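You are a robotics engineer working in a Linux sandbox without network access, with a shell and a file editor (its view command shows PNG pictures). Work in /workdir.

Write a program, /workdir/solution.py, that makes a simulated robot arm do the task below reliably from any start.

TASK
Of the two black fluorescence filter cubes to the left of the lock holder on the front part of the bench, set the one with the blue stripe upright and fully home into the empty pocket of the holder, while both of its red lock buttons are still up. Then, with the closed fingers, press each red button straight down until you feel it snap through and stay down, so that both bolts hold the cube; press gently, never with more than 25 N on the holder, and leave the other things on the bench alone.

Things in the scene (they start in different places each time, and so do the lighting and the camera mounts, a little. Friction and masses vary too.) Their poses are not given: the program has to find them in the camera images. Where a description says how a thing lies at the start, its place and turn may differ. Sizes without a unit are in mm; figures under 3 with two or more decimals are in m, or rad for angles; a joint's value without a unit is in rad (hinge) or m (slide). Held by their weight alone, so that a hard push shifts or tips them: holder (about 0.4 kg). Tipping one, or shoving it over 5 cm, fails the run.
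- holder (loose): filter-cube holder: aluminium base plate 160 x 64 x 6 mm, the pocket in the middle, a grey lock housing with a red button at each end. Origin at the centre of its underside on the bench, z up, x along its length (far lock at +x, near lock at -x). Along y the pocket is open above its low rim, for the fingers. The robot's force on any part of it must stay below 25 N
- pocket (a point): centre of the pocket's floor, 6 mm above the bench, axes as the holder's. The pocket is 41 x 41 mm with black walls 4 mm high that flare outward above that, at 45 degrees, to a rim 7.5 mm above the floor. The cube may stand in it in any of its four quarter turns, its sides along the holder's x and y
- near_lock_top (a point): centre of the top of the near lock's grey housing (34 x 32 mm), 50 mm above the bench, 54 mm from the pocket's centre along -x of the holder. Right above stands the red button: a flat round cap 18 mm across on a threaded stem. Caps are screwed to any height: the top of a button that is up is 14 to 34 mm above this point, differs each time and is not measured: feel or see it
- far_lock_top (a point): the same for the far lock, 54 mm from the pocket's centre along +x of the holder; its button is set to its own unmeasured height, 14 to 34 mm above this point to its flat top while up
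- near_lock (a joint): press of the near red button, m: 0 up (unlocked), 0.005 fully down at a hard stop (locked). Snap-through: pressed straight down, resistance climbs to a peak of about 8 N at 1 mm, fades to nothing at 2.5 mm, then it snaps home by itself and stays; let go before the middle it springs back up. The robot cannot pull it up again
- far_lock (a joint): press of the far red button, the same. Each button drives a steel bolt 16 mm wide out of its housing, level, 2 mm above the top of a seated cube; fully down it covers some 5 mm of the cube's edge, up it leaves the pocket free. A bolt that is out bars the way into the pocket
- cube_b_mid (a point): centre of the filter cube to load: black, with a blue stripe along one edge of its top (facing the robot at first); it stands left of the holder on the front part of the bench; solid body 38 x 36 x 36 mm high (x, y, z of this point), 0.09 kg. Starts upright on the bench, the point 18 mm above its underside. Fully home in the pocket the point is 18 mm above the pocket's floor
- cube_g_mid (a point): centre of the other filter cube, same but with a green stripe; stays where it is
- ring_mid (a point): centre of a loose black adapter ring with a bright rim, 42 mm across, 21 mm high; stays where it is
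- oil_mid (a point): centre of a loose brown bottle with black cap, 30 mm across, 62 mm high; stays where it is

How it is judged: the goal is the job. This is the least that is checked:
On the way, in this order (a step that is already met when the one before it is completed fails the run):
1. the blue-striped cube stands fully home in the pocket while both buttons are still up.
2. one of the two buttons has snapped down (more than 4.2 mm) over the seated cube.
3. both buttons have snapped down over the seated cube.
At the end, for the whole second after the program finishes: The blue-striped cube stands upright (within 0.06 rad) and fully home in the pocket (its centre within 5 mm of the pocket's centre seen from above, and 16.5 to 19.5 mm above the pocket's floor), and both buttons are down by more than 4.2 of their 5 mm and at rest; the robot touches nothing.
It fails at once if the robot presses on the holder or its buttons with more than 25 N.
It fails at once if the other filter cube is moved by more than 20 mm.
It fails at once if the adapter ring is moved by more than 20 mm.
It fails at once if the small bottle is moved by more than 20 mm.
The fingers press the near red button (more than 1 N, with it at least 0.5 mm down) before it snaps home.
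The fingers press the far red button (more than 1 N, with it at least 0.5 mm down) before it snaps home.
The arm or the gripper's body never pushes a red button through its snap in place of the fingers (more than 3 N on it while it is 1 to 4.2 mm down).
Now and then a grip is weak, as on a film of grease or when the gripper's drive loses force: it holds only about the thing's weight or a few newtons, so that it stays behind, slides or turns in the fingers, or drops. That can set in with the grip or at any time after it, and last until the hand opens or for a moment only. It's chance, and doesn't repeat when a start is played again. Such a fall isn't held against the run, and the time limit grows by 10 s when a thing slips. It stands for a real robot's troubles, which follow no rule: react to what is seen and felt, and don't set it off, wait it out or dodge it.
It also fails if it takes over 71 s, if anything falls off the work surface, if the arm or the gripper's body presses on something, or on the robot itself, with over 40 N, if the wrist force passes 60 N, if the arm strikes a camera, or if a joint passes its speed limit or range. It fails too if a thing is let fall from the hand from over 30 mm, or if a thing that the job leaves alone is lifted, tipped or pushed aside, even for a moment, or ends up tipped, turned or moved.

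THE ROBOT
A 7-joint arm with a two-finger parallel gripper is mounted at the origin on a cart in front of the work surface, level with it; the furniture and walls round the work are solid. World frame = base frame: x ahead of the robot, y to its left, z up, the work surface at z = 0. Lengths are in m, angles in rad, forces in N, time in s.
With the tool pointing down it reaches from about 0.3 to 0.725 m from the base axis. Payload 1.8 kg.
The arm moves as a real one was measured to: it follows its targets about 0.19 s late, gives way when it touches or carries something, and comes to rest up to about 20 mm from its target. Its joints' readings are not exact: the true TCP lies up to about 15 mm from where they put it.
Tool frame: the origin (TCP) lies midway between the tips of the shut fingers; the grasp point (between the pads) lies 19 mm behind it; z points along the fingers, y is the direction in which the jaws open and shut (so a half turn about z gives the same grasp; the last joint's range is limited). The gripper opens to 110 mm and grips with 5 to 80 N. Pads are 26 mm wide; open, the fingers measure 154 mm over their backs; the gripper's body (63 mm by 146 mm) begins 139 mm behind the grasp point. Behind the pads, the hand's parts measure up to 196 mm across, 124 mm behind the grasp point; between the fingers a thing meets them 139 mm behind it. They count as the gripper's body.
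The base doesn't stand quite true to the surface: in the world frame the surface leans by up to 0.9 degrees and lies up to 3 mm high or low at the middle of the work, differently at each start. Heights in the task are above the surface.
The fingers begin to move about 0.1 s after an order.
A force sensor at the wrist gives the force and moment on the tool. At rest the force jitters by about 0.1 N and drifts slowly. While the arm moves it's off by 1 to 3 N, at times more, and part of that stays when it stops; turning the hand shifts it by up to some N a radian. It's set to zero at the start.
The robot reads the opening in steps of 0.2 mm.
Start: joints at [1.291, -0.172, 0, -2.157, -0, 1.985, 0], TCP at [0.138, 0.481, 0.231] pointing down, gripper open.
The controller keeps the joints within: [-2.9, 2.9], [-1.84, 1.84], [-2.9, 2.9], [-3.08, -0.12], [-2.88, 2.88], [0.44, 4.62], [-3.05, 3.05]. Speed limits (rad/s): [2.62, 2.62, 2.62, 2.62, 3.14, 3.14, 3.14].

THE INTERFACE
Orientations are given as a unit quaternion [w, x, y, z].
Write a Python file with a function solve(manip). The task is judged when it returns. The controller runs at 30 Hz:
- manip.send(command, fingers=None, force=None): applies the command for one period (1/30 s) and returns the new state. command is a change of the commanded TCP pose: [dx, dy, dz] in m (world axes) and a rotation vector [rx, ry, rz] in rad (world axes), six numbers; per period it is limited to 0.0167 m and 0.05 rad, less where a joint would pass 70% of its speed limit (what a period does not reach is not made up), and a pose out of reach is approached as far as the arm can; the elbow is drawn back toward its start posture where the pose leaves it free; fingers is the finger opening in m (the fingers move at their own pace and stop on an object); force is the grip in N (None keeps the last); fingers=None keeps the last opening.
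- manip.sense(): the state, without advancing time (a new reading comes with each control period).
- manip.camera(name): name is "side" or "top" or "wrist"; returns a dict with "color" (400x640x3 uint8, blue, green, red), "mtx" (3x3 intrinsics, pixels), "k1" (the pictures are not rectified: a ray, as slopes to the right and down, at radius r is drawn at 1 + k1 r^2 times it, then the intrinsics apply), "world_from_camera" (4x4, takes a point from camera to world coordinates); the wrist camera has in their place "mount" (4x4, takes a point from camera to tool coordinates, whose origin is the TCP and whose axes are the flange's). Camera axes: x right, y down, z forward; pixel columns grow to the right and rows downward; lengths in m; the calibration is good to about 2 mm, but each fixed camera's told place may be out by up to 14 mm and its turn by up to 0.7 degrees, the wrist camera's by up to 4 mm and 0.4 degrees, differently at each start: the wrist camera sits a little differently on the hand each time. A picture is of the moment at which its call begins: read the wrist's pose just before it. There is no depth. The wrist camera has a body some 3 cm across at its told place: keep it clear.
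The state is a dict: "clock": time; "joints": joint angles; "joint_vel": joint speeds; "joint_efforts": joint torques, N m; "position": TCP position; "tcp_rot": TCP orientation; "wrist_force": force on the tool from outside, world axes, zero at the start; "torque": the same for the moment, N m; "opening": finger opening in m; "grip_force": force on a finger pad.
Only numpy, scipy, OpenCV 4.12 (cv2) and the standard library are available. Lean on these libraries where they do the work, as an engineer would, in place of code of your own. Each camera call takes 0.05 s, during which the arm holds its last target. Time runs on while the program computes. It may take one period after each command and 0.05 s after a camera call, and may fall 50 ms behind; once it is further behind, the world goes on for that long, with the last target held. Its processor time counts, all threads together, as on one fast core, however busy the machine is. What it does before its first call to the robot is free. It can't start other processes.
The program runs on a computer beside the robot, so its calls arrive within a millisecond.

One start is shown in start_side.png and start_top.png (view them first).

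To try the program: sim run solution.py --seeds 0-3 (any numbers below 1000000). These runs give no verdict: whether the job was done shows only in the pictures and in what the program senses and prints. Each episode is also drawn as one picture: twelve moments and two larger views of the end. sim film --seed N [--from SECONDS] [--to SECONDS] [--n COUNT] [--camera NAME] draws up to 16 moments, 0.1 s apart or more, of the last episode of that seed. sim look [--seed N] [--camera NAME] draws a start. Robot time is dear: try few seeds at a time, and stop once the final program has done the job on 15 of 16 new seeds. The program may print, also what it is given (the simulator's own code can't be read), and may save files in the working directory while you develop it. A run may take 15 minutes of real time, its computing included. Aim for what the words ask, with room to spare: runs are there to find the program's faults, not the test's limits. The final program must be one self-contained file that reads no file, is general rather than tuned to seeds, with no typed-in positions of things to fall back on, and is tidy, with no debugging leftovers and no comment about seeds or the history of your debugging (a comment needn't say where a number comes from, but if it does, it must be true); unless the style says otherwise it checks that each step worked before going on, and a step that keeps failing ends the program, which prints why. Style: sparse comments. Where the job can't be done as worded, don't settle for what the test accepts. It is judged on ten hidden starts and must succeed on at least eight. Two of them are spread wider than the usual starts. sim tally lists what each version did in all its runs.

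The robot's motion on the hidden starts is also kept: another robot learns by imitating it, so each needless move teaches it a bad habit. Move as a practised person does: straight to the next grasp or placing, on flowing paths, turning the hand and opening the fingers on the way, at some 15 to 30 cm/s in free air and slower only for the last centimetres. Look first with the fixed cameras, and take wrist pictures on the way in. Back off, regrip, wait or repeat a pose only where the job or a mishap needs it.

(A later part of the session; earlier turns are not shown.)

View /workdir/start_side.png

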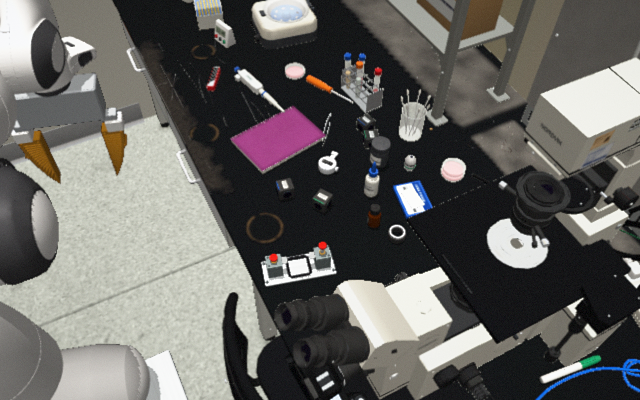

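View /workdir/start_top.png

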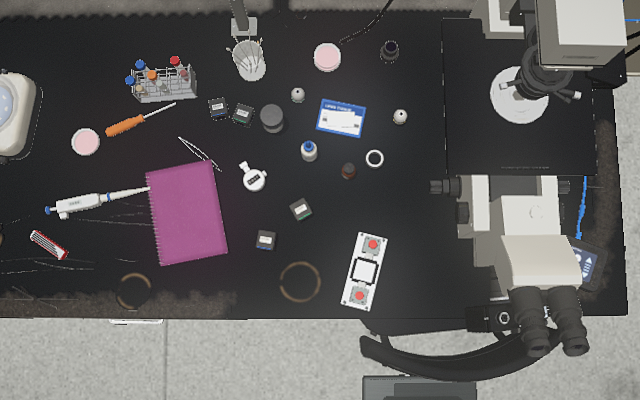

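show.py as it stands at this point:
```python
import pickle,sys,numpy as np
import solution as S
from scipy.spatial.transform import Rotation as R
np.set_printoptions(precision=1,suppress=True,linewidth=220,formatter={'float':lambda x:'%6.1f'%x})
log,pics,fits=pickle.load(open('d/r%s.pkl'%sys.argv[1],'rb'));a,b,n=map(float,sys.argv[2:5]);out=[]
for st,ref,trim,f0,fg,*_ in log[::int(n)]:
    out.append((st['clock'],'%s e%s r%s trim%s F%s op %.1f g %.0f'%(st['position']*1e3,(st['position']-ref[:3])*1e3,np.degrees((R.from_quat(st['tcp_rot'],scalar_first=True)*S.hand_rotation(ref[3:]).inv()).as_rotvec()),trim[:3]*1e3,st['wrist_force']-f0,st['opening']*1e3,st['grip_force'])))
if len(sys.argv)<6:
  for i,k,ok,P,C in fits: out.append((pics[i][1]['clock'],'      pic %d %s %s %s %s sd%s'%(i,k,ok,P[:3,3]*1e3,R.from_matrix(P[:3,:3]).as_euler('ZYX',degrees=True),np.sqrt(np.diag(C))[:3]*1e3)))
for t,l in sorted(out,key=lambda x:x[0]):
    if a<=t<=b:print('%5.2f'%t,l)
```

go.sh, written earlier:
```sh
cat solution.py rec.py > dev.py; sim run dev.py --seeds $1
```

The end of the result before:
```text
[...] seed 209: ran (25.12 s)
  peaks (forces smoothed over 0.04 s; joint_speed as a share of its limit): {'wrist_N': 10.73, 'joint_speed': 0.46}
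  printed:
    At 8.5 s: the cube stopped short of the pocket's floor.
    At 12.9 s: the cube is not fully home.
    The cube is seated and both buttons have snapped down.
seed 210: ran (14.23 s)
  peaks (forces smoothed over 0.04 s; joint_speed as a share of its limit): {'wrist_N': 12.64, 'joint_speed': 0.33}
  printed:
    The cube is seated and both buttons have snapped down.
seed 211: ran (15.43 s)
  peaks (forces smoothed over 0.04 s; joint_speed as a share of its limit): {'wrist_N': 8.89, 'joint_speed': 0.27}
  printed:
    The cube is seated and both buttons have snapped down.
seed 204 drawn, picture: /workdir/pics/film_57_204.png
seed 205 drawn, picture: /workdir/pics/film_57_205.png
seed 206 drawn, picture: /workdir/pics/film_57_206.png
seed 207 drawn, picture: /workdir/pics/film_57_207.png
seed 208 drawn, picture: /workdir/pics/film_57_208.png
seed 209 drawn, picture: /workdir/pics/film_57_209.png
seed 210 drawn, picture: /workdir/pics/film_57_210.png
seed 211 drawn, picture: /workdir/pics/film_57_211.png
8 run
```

```bash
cd /workdir && sim film --seed 209 --from 3.5 --to 18.5 --n 16 --camera wrist
```

View /workdir/pics/film_57_209.png

```text
picture: /workdir/pics/part_1_209.png
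```

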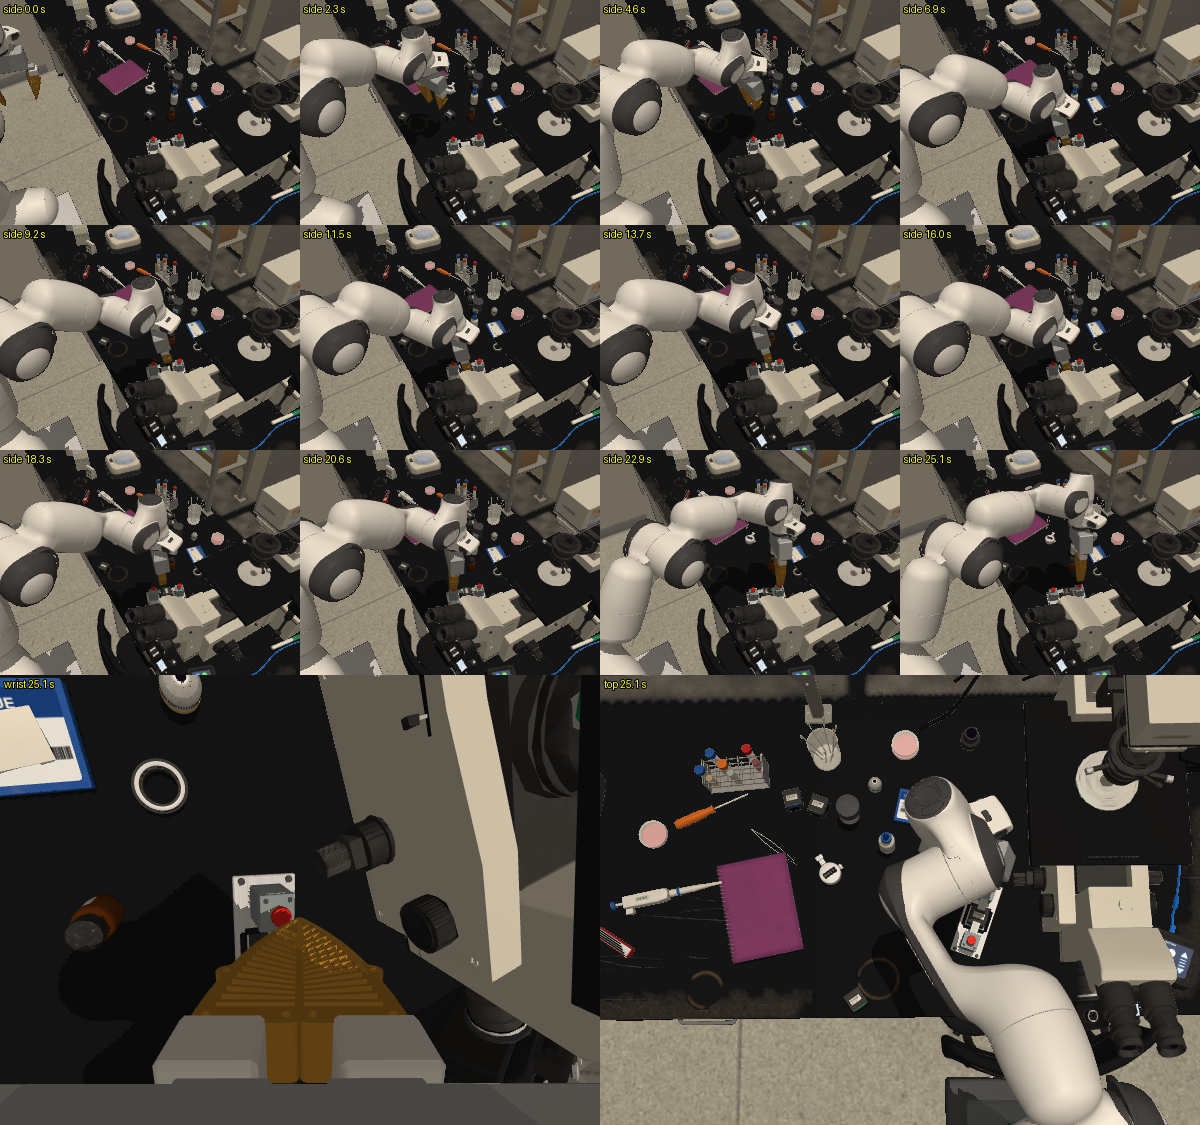

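View /workdir/pics/part_1_209.png

```bash
cd /workdir && sh go.sh 209; id=$(ls -t d/r*.pkl* | head -1); echo $id; case $id in *.gz) gunzip -f $id;; esac; id=$(echo $id | tr -dc 0-9); python3 show.py $id 1.5 14 5
```

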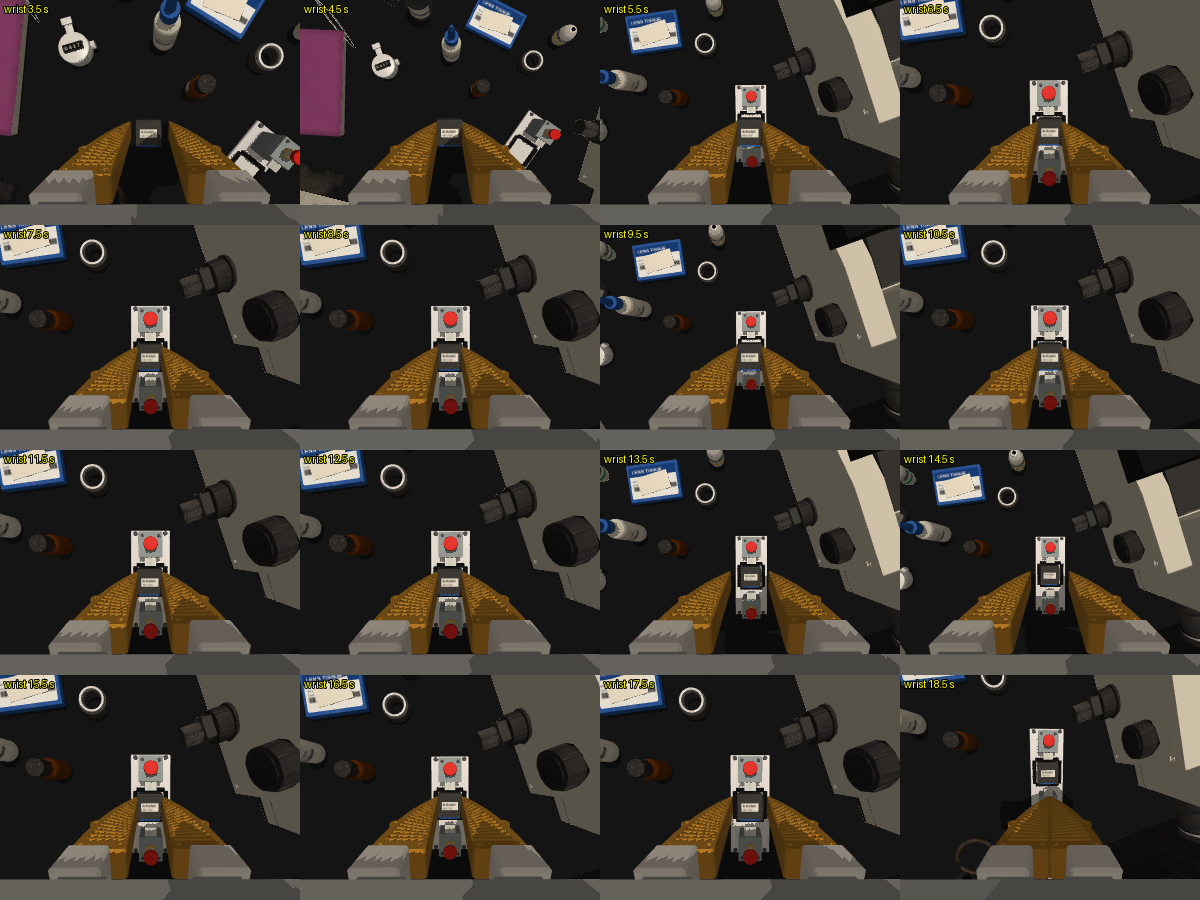

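```text
seed 209: ran (15.25 s)
  peaks (forces smoothed over 0.04 s; joint_speed as a share of its limit): {'wrist_N': 12.58, 'joint_speed': 0.46}
  printed:
    mount [-2.   2.1  1.6] lean -0.22 cube [588.4 292.2  36. ] holder [573.1 128.4   6. ]
    The cube is seated and both buttons have snapped down.
    /workdir/d/r12507.pkl
seed 209 drawn, picture: /workdir/pics/film_58_209.png
1 run
d/r12507.pkl
 1.52 [ 349.2  392.7  168.6] e[  -2.5    0.0   -0.4] r[   0.0    0.0    0.5] trim[   0.0   -1.4    1.3] F[  -0.1   -0.7   -0.1] op 56.1 g 0
 1.62       pic 3 Cube True [ 597.4  306.2   50.3] [  18.0   -0.2   -0.1] sd[   1.4    0.9    2.7]
 1.62       pic 3 Holder True [ 581.1  143.9   18.7] [ -20.6   -0.2    0.0] sd[   1.6    2.3    2.8]
 1.73 [ 412.7  373.4  154.3] e[  -3.0   -3.3    1.3] r[   0.0   -0.2    0.4] trim[   0.8   -1.2    1.2] F[   1.0    0.3    0.3] op 56.1 g 0
 1.90 [ 456.8  362.7  141.7] e[  -3.9   -1.2    0.6] r[   0.1   -0.0    0.3] trim[   1.4   -0.7    1.0] F[   0.8    0.6    0.2] op 56.1 g 0
 1.93       pic 4 Cube True [ 597.1  306.8   50.7] [  18.1   -0.2   -0.1] sd[   0.6    0.5    2.0]
 1.93       pic 4 Holder True [ 581.0  144.5   18.7] [ -20.6   -0.2    0.1] sd[   0.7    1.5    2.1]
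 2.12 [ 507.5  342.9  125.8] e[  -2.6   -0.9   -1.3] r[  -0.2    0.0    0.3] trim[   1.9   -0.5    1.1] F[   0.7   -0.8   -1.1] op 56.1 g 0
 2.25       pic 5 Cube True [ 597.5  306.8   50.2] [  18.1   -0.2   -0.1] sd[   0.2    0.3    1.6]
 2.25       pic 5 Holder True [ 581.1  144.8   18.6] [ -20.6   -0.2    0.1] sd[   0.6    1.5    2.0]
 2.33 [ 548.5  326.2  115.7] e[  -2.4   -1.2    0.1] r[  -0.0   -0.0    0.1] trim[   2.5   -0.3    1.3] F[   0.2   -0.7    0.4] op 56.1 g 0
 2.50 [ 572.4  317.0  108.2] e[  -2.4   -0.5   -0.9] r[  -0.1    0.0   -0.0] trim[   2.9   -0.2    1.3] F[   0.2    0.4    0.2] op 56.1 g 0
 2.57       pic 6 Cube True [ 597.9  306.4   49.2] [  18.1   -0.3   -0.1] sd[   0.1    0.2    1.3]
 2.57       pic 6 Holder True [ 581.5  144.6   18.3] [ -20.6   -0.2    0.1] sd[   0.4    1.4    1.9]
 2.72 [ 594.6  307.1  101.4] e[   0.3   -2.4   -2.0] r[  -0.3   -0.1   -0.5] trim[   3.2    0.2    1.6] F[  -0.1   -0.1    0.8] op 56.1 g 0
 2.88 [ 601.0  306.6   95.1] e[   1.2   -0.5   -0.8] r[  -0.1   -0.2   -0.3] trim[   3.1    0.4    1.8] F[  -0.6    0.3    0.2] op 56.1 g 0
 2.88       pic 7 Cube True [ 597.9  306.3   49.1] [  18.1   -0.4   -0.1] sd[   0.2    0.1    1.2]
 2.88       pic 7 Holder True [ 581.6  144.6   18.2] [ -20.5   -0.2    0.1] sd[   0.4    1.4    1.9]
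 3.10 [ 601.3  306.9   74.7] e[   1.4   -0.1    1.2] r[  -0.1   -0.1   -0.2] trim[   2.8    0.5    2.0] F[   0.1   -0.1    0.2] op 56.1 g 0
 3.20       pic 8 Cube True [ 597.6  306.7   49.3] [  18.2   -0.3   -0.0] sd[   0.2    0.1    1.0]
 3.20       pic 8 Holder True [ 581.2  144.8   17.7] [ -20.5   -0.2    0.1] sd[   0.3    1.4    1.8]
 3.32 [ 599.8  306.4   46.4] e[  -0.1   -0.5   -0.0] r[  -0.2    0.1   -0.2] trim[   2.5    0.4    1.8] F[  -0.8    0.0   -1.6] op 56.1 g 0
 3.48 [ 601.6  306.8   33.1] e[   2.0   -0.4   -1.8] r[  -0.2   -0.2   -0.2] trim[   2.4    0.6    1.9] F[   0.1   -0.2   -0.0] op 56.1 g 0
 3.65 [ 600.3  306.5   29.0] e[   0.8   -0.9   -1.8] r[  -0.3    0.0   -0.2] trim[   2.2    0.7    2.3] F[   0.4   -0.4    0.5] op 41.8 g 0
 3.72       pic 9 Cube True [ 597.1  306.2   48.9] [  18.5   -0.4   -0.0] sd[   0.2    0.1    0.9]
 3.87 [ 600.0  307.4   29.2] e[   0.5    0.0   -1.4] r[  -0.1    0.1   -0.2] trim[   2.1    0.7    2.7] F[   0.0   -0.5   -1.2] op 33.9 g 30
 4.03 [ 600.1  307.4   36.2] e[   0.6    0.0   -5.9] r[  -0.2   -0.0    0.0] trim[   2.0    0.7    3.1] F[  -0.1   -0.6   -1.9] op 33.9 g 30
 4.03       pic 10 Holder False [ 581.2  144.8   17.7] [ -20.5   -0.2    0.1] sd[   0.5    1.5    1.8]
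 4.03       pic 10 Cube True [ 597.3  306.2   56.0] [  18.7   -0.4   -0.1] sd[   0.1    0.1    0.1]
 4.25 [ 601.7  309.9   70.7] e[   2.2    2.5   -4.5] r[   0.0   -0.0   -0.3] trim[   1.9    0.5    4.0] F[   0.4    0.7   -0.7] op 33.9 g 30
 4.35       pic 11 Holder True [ 581.4  144.5   17.7] [ -20.5   -0.2    0.1] sd[   0.4    1.4    1.8]
 4.35       pic 11 Cube True [ 598.9  306.3  107.3] [  17.6   -0.7    0.2] sd[   0.1    0.1    0.1]
 4.47 [ 602.0  300.4  100.7] e[   0.2    1.8   -0.6] r[   0.1   -0.0   -0.2] trim[   1.6    0.1    4.5] F[  -0.4   -0.4    0.4] op 33.9 g 30
 4.63 [ 607.4  282.1  106.1] e[   2.4    2.0    2.1] r[   0.0   -0.4    0.2] trim[   1.4   -0.2    4.4] F[   0.3    0.1    0.4] op 33.9 g 30
 4.67       pic 12 Holder True [ 582.2  143.9   17.5] [ -20.5   -0.2    0.1] sd[   0.3    1.1    1.8]
 4.67       pic 12 Cube True [ 604.9  276.5  125.1] [   7.3   -0.9    0.1] sd[   0.1    0.1    0.1]
 4.85 [ 608.5  246.9   99.8] e[   2.0    2.3   -4.2] r[  -0.3    0.0    1.2] trim[   0.9   -0.6    4.6] F[  -0.0    1.1   -1.3] op 33.9 g 30
 4.98       pic 13 Holder True [ 582.8  143.4   17.3] [ -20.5   -0.2    0.1] sd[   0.3    0.8    1.7]
 4.98       pic 13 Cube True [ 605.6  221.7  121.6] [  -8.9   -0.7   -0.1] sd[   0.1    0.1    0.1]
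 5.07 [ 607.3  204.4  103.5] e[   5.1    1.9   -0.5] r[  -0.2   -0.3    0.8] trim[   0.2   -1.2    5.2] F[   0.8   -0.9   -0.6] op 33.9 g 30
 5.23 [ 599.4  172.7  103.3] e[   4.2   -0.4   -0.6] r[  -0.3   -0.1    0.7] trim[  -0.6   -1.3    5.3] F[   0.6   -1.0   -0.4] op 33.9 g 30
 5.30       pic 14 Holder True [ 583.2  142.7   16.2] [ -20.2   -0.6   -0.1] sd[   0.2    0.2    1.0]
 5.30       pic 14 Cube True [ 592.3  164.2  122.6] [ -19.5   -0.6   -0.2] sd[   0.1    0.1    0.1]
 5.45 [ 587.7  148.9  103.1] e[   0.4    1.4   -0.9] r[  -0.0    0.4   -0.2] trim[  -1.1   -1.4    5.5] F[  -0.6   -0.1    0.1] op 33.9 g 30
 5.62 [ 585.0  139.9  103.8] e[  -0.7   -2.2   -0.2] r[  -0.0    0.2   -0.5] trim[  -1.2   -1.5    5.5] F[   0.4   -0.3    0.5] op 33.9 g 30
 5.62       pic 15 Holder True [ 583.3  142.3   16.0] [ -20.2   -0.7   -0.1] sd[   0.3    0.2    0.9]
 5.62       pic 15 Cube True [ 582.1  140.7  123.5] [ -20.8   -0.4    0.0] sd[   0.1    0.1    0.1]
 5.83 [ 584.2  142.0   95.5] e[  -1.6    0.2    1.4] r[   0.1    0.1   -0.2] trim[  -0.8   -1.0    5.7] F[   0.1    0.4    0.2] op 33.9 g 30
 5.93       pic 16 Holder True [ 583.1  142.5   16.0] [ -20.2   -0.7   -0.1] sd[   0.3    0.2    0.8]
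 5.93       pic 16 Cube True [ 581.9  143.3  105.9] [ -20.3   -0.6    0.2] sd[   0.1    0.1    0.1]
 6.05 [ 583.8  139.8   69.8] e[  -2.2   -1.7    3.7] r[  -0.1    0.2   -0.0] trim[  -0.5   -1.1    5.1] F[  -0.8   -0.5   -1.2] op 33.9 g 30
 6.22 [ 584.9  140.1   50.5] e[  -0.9   -1.5   -1.6] r[  -0.2    0.0    0.1] trim[  -0.2   -0.7    4.8] F[   0.8    0.2   -0.5] op 33.9 g 30
 6.25       pic 17 Holder True [ 582.6  143.3   15.8] [ -20.2   -0.6   -0.0] sd[   0.3    0.2    0.7]
 6.25       pic 17 Cube True [ 581.8  141.3   67.4] [ -20.1   -0.5   -0.1] sd[   0.1    0.1    0.1]
 6.43 [ 583.7  140.8   43.4] e[  -2.0   -1.0   -0.9] r[  -0.2    0.3   -0.1] trim[   0.2   -0.5    5.2] F[  -0.1   -0.2    0.1] op 33.9 g 30
 6.57       pic 18 Holder True [ 582.4  143.4   15.7] [ -20.2   -0.7   -0.0] sd[   0.2    0.1    0.6]
 6.57       pic 18 Cube True [ 581.8  142.4   63.5] [ -20.2   -0.5    0.0] sd[   0.1    0.1    0.1]
 6.65 [ 584.7  142.0   43.7] e[  -0.6   -0.5   -0.4] r[  -0.0    0.1   -0.1] trim[   0.5   -0.3    5.3] F[   0.2    0.1    0.1] op 33.9 g 30
 6.82 [ 584.6  142.8   43.2] e[  -0.6    0.2   -0.0] r[   0.1    0.1   -0.1] trim[   0.6   -0.3    5.3] F[  -0.2    0.2    0.1] op 33.9 g 30
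 6.88       pic 19 Holder True [ 582.3  143.4   15.6] [ -20.2   -0.7   -0.0] sd[   0.2    0.1    0.6]
 6.88       pic 19 Cube True [ 582.1  143.5   62.0] [ -20.4   -0.5    0.2] sd[   0.1    0.1    0.1]
 7.03 [ 585.1  142.0   38.6] e[  -0.1   -0.6    1.3] r[  -0.1    0.1   -0.1] trim[   0.6   -0.2    5.1] F[  -0.4   -0.5   -0.1] op 33.9 g 30
 7.20 [ 585.4  142.5   34.7] e[   0.3   -0.1   -0.6] r[   0.0    0.0   -0.0] trim[   0.6   -0.2    5.0] F[   0.1    0.2    0.5] op 33.9 g 30
 7.37 [ 585.7  142.4   34.6] e[   0.7   -0.2    2.0] r[  -0.0   -0.1   -0.1] trim[   0.5   -0.1    4.9] F[  -0.6   -0.4    2.5] op 33.9 g 30
 7.53 [ 586.0  142.6   34.6] e[   0.1    0.0    0.0] r[  -0.0   -0.0    0.1] trim[   0.5   -0.1    4.9] F[  -1.6   -0.6    5.1] op 33.9 g 30
 7.70 [ 585.9  142.8   34.4] e[  -0.1    0.2   -0.1] r[   0.1    0.0   -0.1] trim[   0.5   -0.1    4.9] F[  -0.3   -0.3    0.5] op 51.3 g 0
 7.73       pic 20 Holder True [ 582.2  143.5   15.6] [ -20.1   -0.9   -0.0] sd[   0.2    0.1    0.5]
 7.73       pic 20 Cube True [ 582.8  143.5   52.8] [ -20.2   -1.0    0.0] sd[   0.2    0.1    1.4]
 7.92 [ 586.2  143.2   43.7] e[   0.2    0.7   -2.3] r[   0.1    0.0   -0.1] trim[   0.5   -0.2    5.0] F[  -0.8    0.1    0.2] op 51.9 g 0
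 8.05       pic 21 Holder True [ 582.4  143.1   15.6] [ -20.2   -0.9   -0.0] sd[   0.3    0.1    0.5]
 8.13 [ 587.1  143.4   74.7] e[   1.1    0.8   -2.7] r[   0.0    0.3   -0.3] trim[   0.3   -0.4    5.7] F[  -0.6    0.4    1.5] op 51.9 g 0
 8.30 [ 584.1  142.8   97.2] e[  -1.3    0.1    1.7] r[   0.2   -0.2   -0.3] trim[   0.2   -0.5    5.9] F[  -0.5   -0.0    2.4] op 37.8 g 0
 8.37       pic 22 Holder True [ 583.2  141.7   15.8] [ -20.2   -0.8   -0.0] sd[   0.2    0.1    0.6]
 8.52 [ 567.8  147.3  101.1] e[  -0.1   -1.4    3.1] r[  -0.0   -0.4   -0.2] trim[   0.6   -0.3    5.4] F[  -0.1    0.2    1.7] op 0.5 g 0
 8.68 [ 548.5  154.8   98.1] e[   0.6   -0.3    0.0] r[  -0.0   -0.4   -0.1] trim[   0.4   -0.1    5.1] F[   0.2    0.7    0.5] op 0.5 g 0
 8.68       pic 23 Holder True [ 583.0  140.5   16.1] [ -20.2   -0.9   -0.0] sd[   0.3    0.1    0.6]
 8.90 [ 534.4  160.8   99.4] e[   2.5    0.5    1.3] r[   0.0   -0.6   -0.1] trim[   0.1   -0.2    5.0] F[   0.0   -0.3    0.1] op 0.5 g 0
 9.00       pic 24 Holder True [ 583.2  139.9   16.3] [ -20.2   -1.0   -0.1] sd[   0.3    0.1    0.6]
 9.12 [ 532.3  159.4   97.6] e[   1.0   -0.2    1.4] r[  -0.1   -0.2   -0.2] trim[  -0.0   -0.2    4.9] F[   0.0   -0.1   -0.3] op 0.5 g 0
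 9.28 [ 531.7  158.4   93.3] e[   0.3   -0.8    1.8] r[  -0.1   -0.0   -0.2] trim[  -0.2   -0.1    4.5] F[  -0.1   -0.0    0.4] op 0.5 g 0
 9.45 [ 531.6  158.8   87.7] e[   0.1   -0.2    0.3] r[  -0.1   -0.0   -0.1] trim[  -0.3   -0.0    4.4] F[  -0.0    0.1   -0.3] op 0.5 g 0
 9.62 [ 532.1  158.8   84.8] e[   0.6   -0.3    0.8] r[  -0.1   -0.0   -0.1] trim[  -0.3    0.0    4.3] F[   0.0    0.1   -0.4] op 0.5 g 0
 9.78 [ 532.2  158.8   83.5] e[   0.7   -0.2    2.8] r[  -0.0   -0.1   -0.1] trim[  -0.4    0.0    4.2] F[  -0.8   -0.0    3.3] op 0.5 g 2
 9.95 [ 532.2  158.9   82.9] e[   0.7   -0.1    5.5] r[   0.0   -0.1   -0.1] trim[  -0.4    0.0    4.2] F[  -1.4   -0.5    6.2] op 0.5 g 3
10.12 [ 532.2  159.0   82.5] e[   0.7   -0.0    7.2] r[   0.1   -0.1   -0.1] trim[  -0.4    0.0    4.2] F[  -1.5   -0.8    7.5] op 0.5 g 4
10.28 [ 532.2  159.0   81.8] e[   0.7    0.0    7.6] r[   0.1   -0.2   -0.1] trim[  -0.4    0.0    4.2] F[  -1.3   -0.8    6.2] op 0.5 g 3
10.42       pic 25 Holder True [ 583.1  140.1   16.6] [ -20.2   -1.1   -0.1] sd[   0.3    0.1    0.6]
10.50 [ 532.9  159.4   78.9] e[   0.8    0.3    0.2] r[   0.1   -0.1    0.0] trim[  -0.4    0.0    4.0] F[  -1.8   -0.1    2.5] op 0.5 g 1
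10.67 [ 531.8  157.6   82.5] e[  -0.9   -1.4   -0.7] r[  -0.2    0.2    0.1] trim[  -0.5    0.0    4.0] F[  -1.0   -0.1   -1.3] op 0.5 g 0
10.73       pic 26 Holder True [ 583.3  140.1   16.6] [ -20.3   -1.1   -0.1] sd[   0.2    0.1    0.6]
10.88 [ 548.3  151.8   96.3] e[  -4.5    0.1    3.0] r[   0.4   -0.3    0.2] trim[  -0.0    0.3    3.9] F[  -0.9    0.2    0.1] op 0.5 g 0
11.05 [ 572.6  141.5  100.6] e[  -8.4    0.3    7.1] r[   0.5   -0.2    0.3] trim[   1.2    0.2    3.1] F[  -1.2   -0.1    1.0] op 0.5 g 0
11.05       pic 27 Holder True [ 584.6  139.3   16.5] [ -20.3   -1.1   -0.1] sd[   0.2    0.2    0.7]
11.27 [ 612.5  128.2   92.8] e[  -4.5    0.5   -0.8] r[   0.5   -0.3    0.0] trim[   2.4    0.1    2.1] F[   1.4   -0.1   -0.6] op 0.5 g 0
11.37       pic 28 Holder True [ 584.8  139.2   16.5] [ -20.3   -1.1   -0.1] sd[   0.7    0.5    0.8]
11.48 [ 633.8  124.4   90.6] e[  -0.3    3.3   -2.9] r[   0.4   -0.2   -0.1] trim[   3.3   -0.3    2.7] F[  -0.5   -0.3    0.3] op 0.5 g 0
11.65 [ 637.6  122.4   89.5] e[   3.2    1.4   -1.3] r[   0.0   -0.2   -0.2] trim[   2.9   -0.7    3.1] F[  -1.4   -0.3    0.3] op 0.5 g 0
11.82 [ 635.8  121.7   87.9] e[   1.3    0.7   -0.0] r[  -0.1    0.1   -0.2] trim[   2.5   -0.9    3.2] F[  -0.0    0.2    0.3] op 0.5 g 0
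11.98 [ 635.8  121.8   87.0] e[   1.4    0.8   -0.7] r[  -0.0    0.0   -0.2] trim[   2.3   -1.0    3.2] F[   0.3    0.2    0.3] op 0.5 g 0
12.15 [ 635.4  121.7   85.3] e[   1.0    0.7    1.0] r[  -0.0    0.1   -0.1] trim[   2.1   -1.1    3.3] F[   0.1   -0.2    0.3] op 0.5 g 0
12.32 [ 634.7  121.6   81.9] e[   0.3    0.6    1.0] r[   0.0    0.1   -0.0] trim[   1.9   -1.3    3.1] F[  -0.0   -0.3    0.0] op 0.5 g 0
12.48 [ 634.8  121.6   78.3] e[   0.4    0.6    0.7] r[   0.0    0.1    0.0] trim[   1.9   -1.4    2.9] F[  -0.1    0.2    4.1] op 0.5 g 2
12.65 [ 634.9  121.6   78.2] e[   0.4    0.6    4.0] r[   0.0    0.1    0.0] trim[   1.9   -1.4    2.9] F[  -0.4    0.4    5.1] op 0.5 g 2
12.82 [ 634.8  121.6   77.7] e[   0.4    0.6    6.4] r[   0.0    0.1    0.1] trim[   1.9   -1.4    2.9] F[  -0.5    0.3    7.0] op 0.5 g 3
12.98 [ 634.9  121.7   77.4] e[   0.4    0.6    7.3] r[   0.0    0.1    0.1] trim[   1.9   -1.4    2.9] F[  -0.6    0.4    7.8] op 0.5 g 4
13.15 [ 634.8  121.7   76.8] e[   0.4    0.7    7.9] r[   0.0    0.1    0.1] trim[   1.9   -1.4    2.9] F[  -0.5    0.5    7.5] op 0.5 g 3
13.32 [ 635.3  121.7   72.5] e[   0.1   -0.1   -1.9] r[  -0.0   -0.0    0.0] trim[   1.9   -1.4    2.7] F[  -1.9    1.4   15.1] op 0.5 g 8
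13.48 [ 635.6  121.6   78.5] e[   0.5   -0.2    0.5] r[  -0.1    0.1   -0.1] trim[   1.8   -1.4    2.6] F[  -0.1   -0.0    0.2] op 0.5 g 0
13.65 [ 637.4  121.9   90.8] e[   2.3    0.2   -5.5] r[  -0.1    0.0    0.0] trim[   1.6   -1.4    3.0] F[   0.4    0.2   -1.3] op 0.5 g 0
13.82 [ 637.8  121.8  110.6] e[   2.7    0.0   -1.9] r[  -0.0   -0.1    0.0] trim[   1.2   -1.4    3.8] F[   0.4    0.5    1.4] op 0.5 g 0
```

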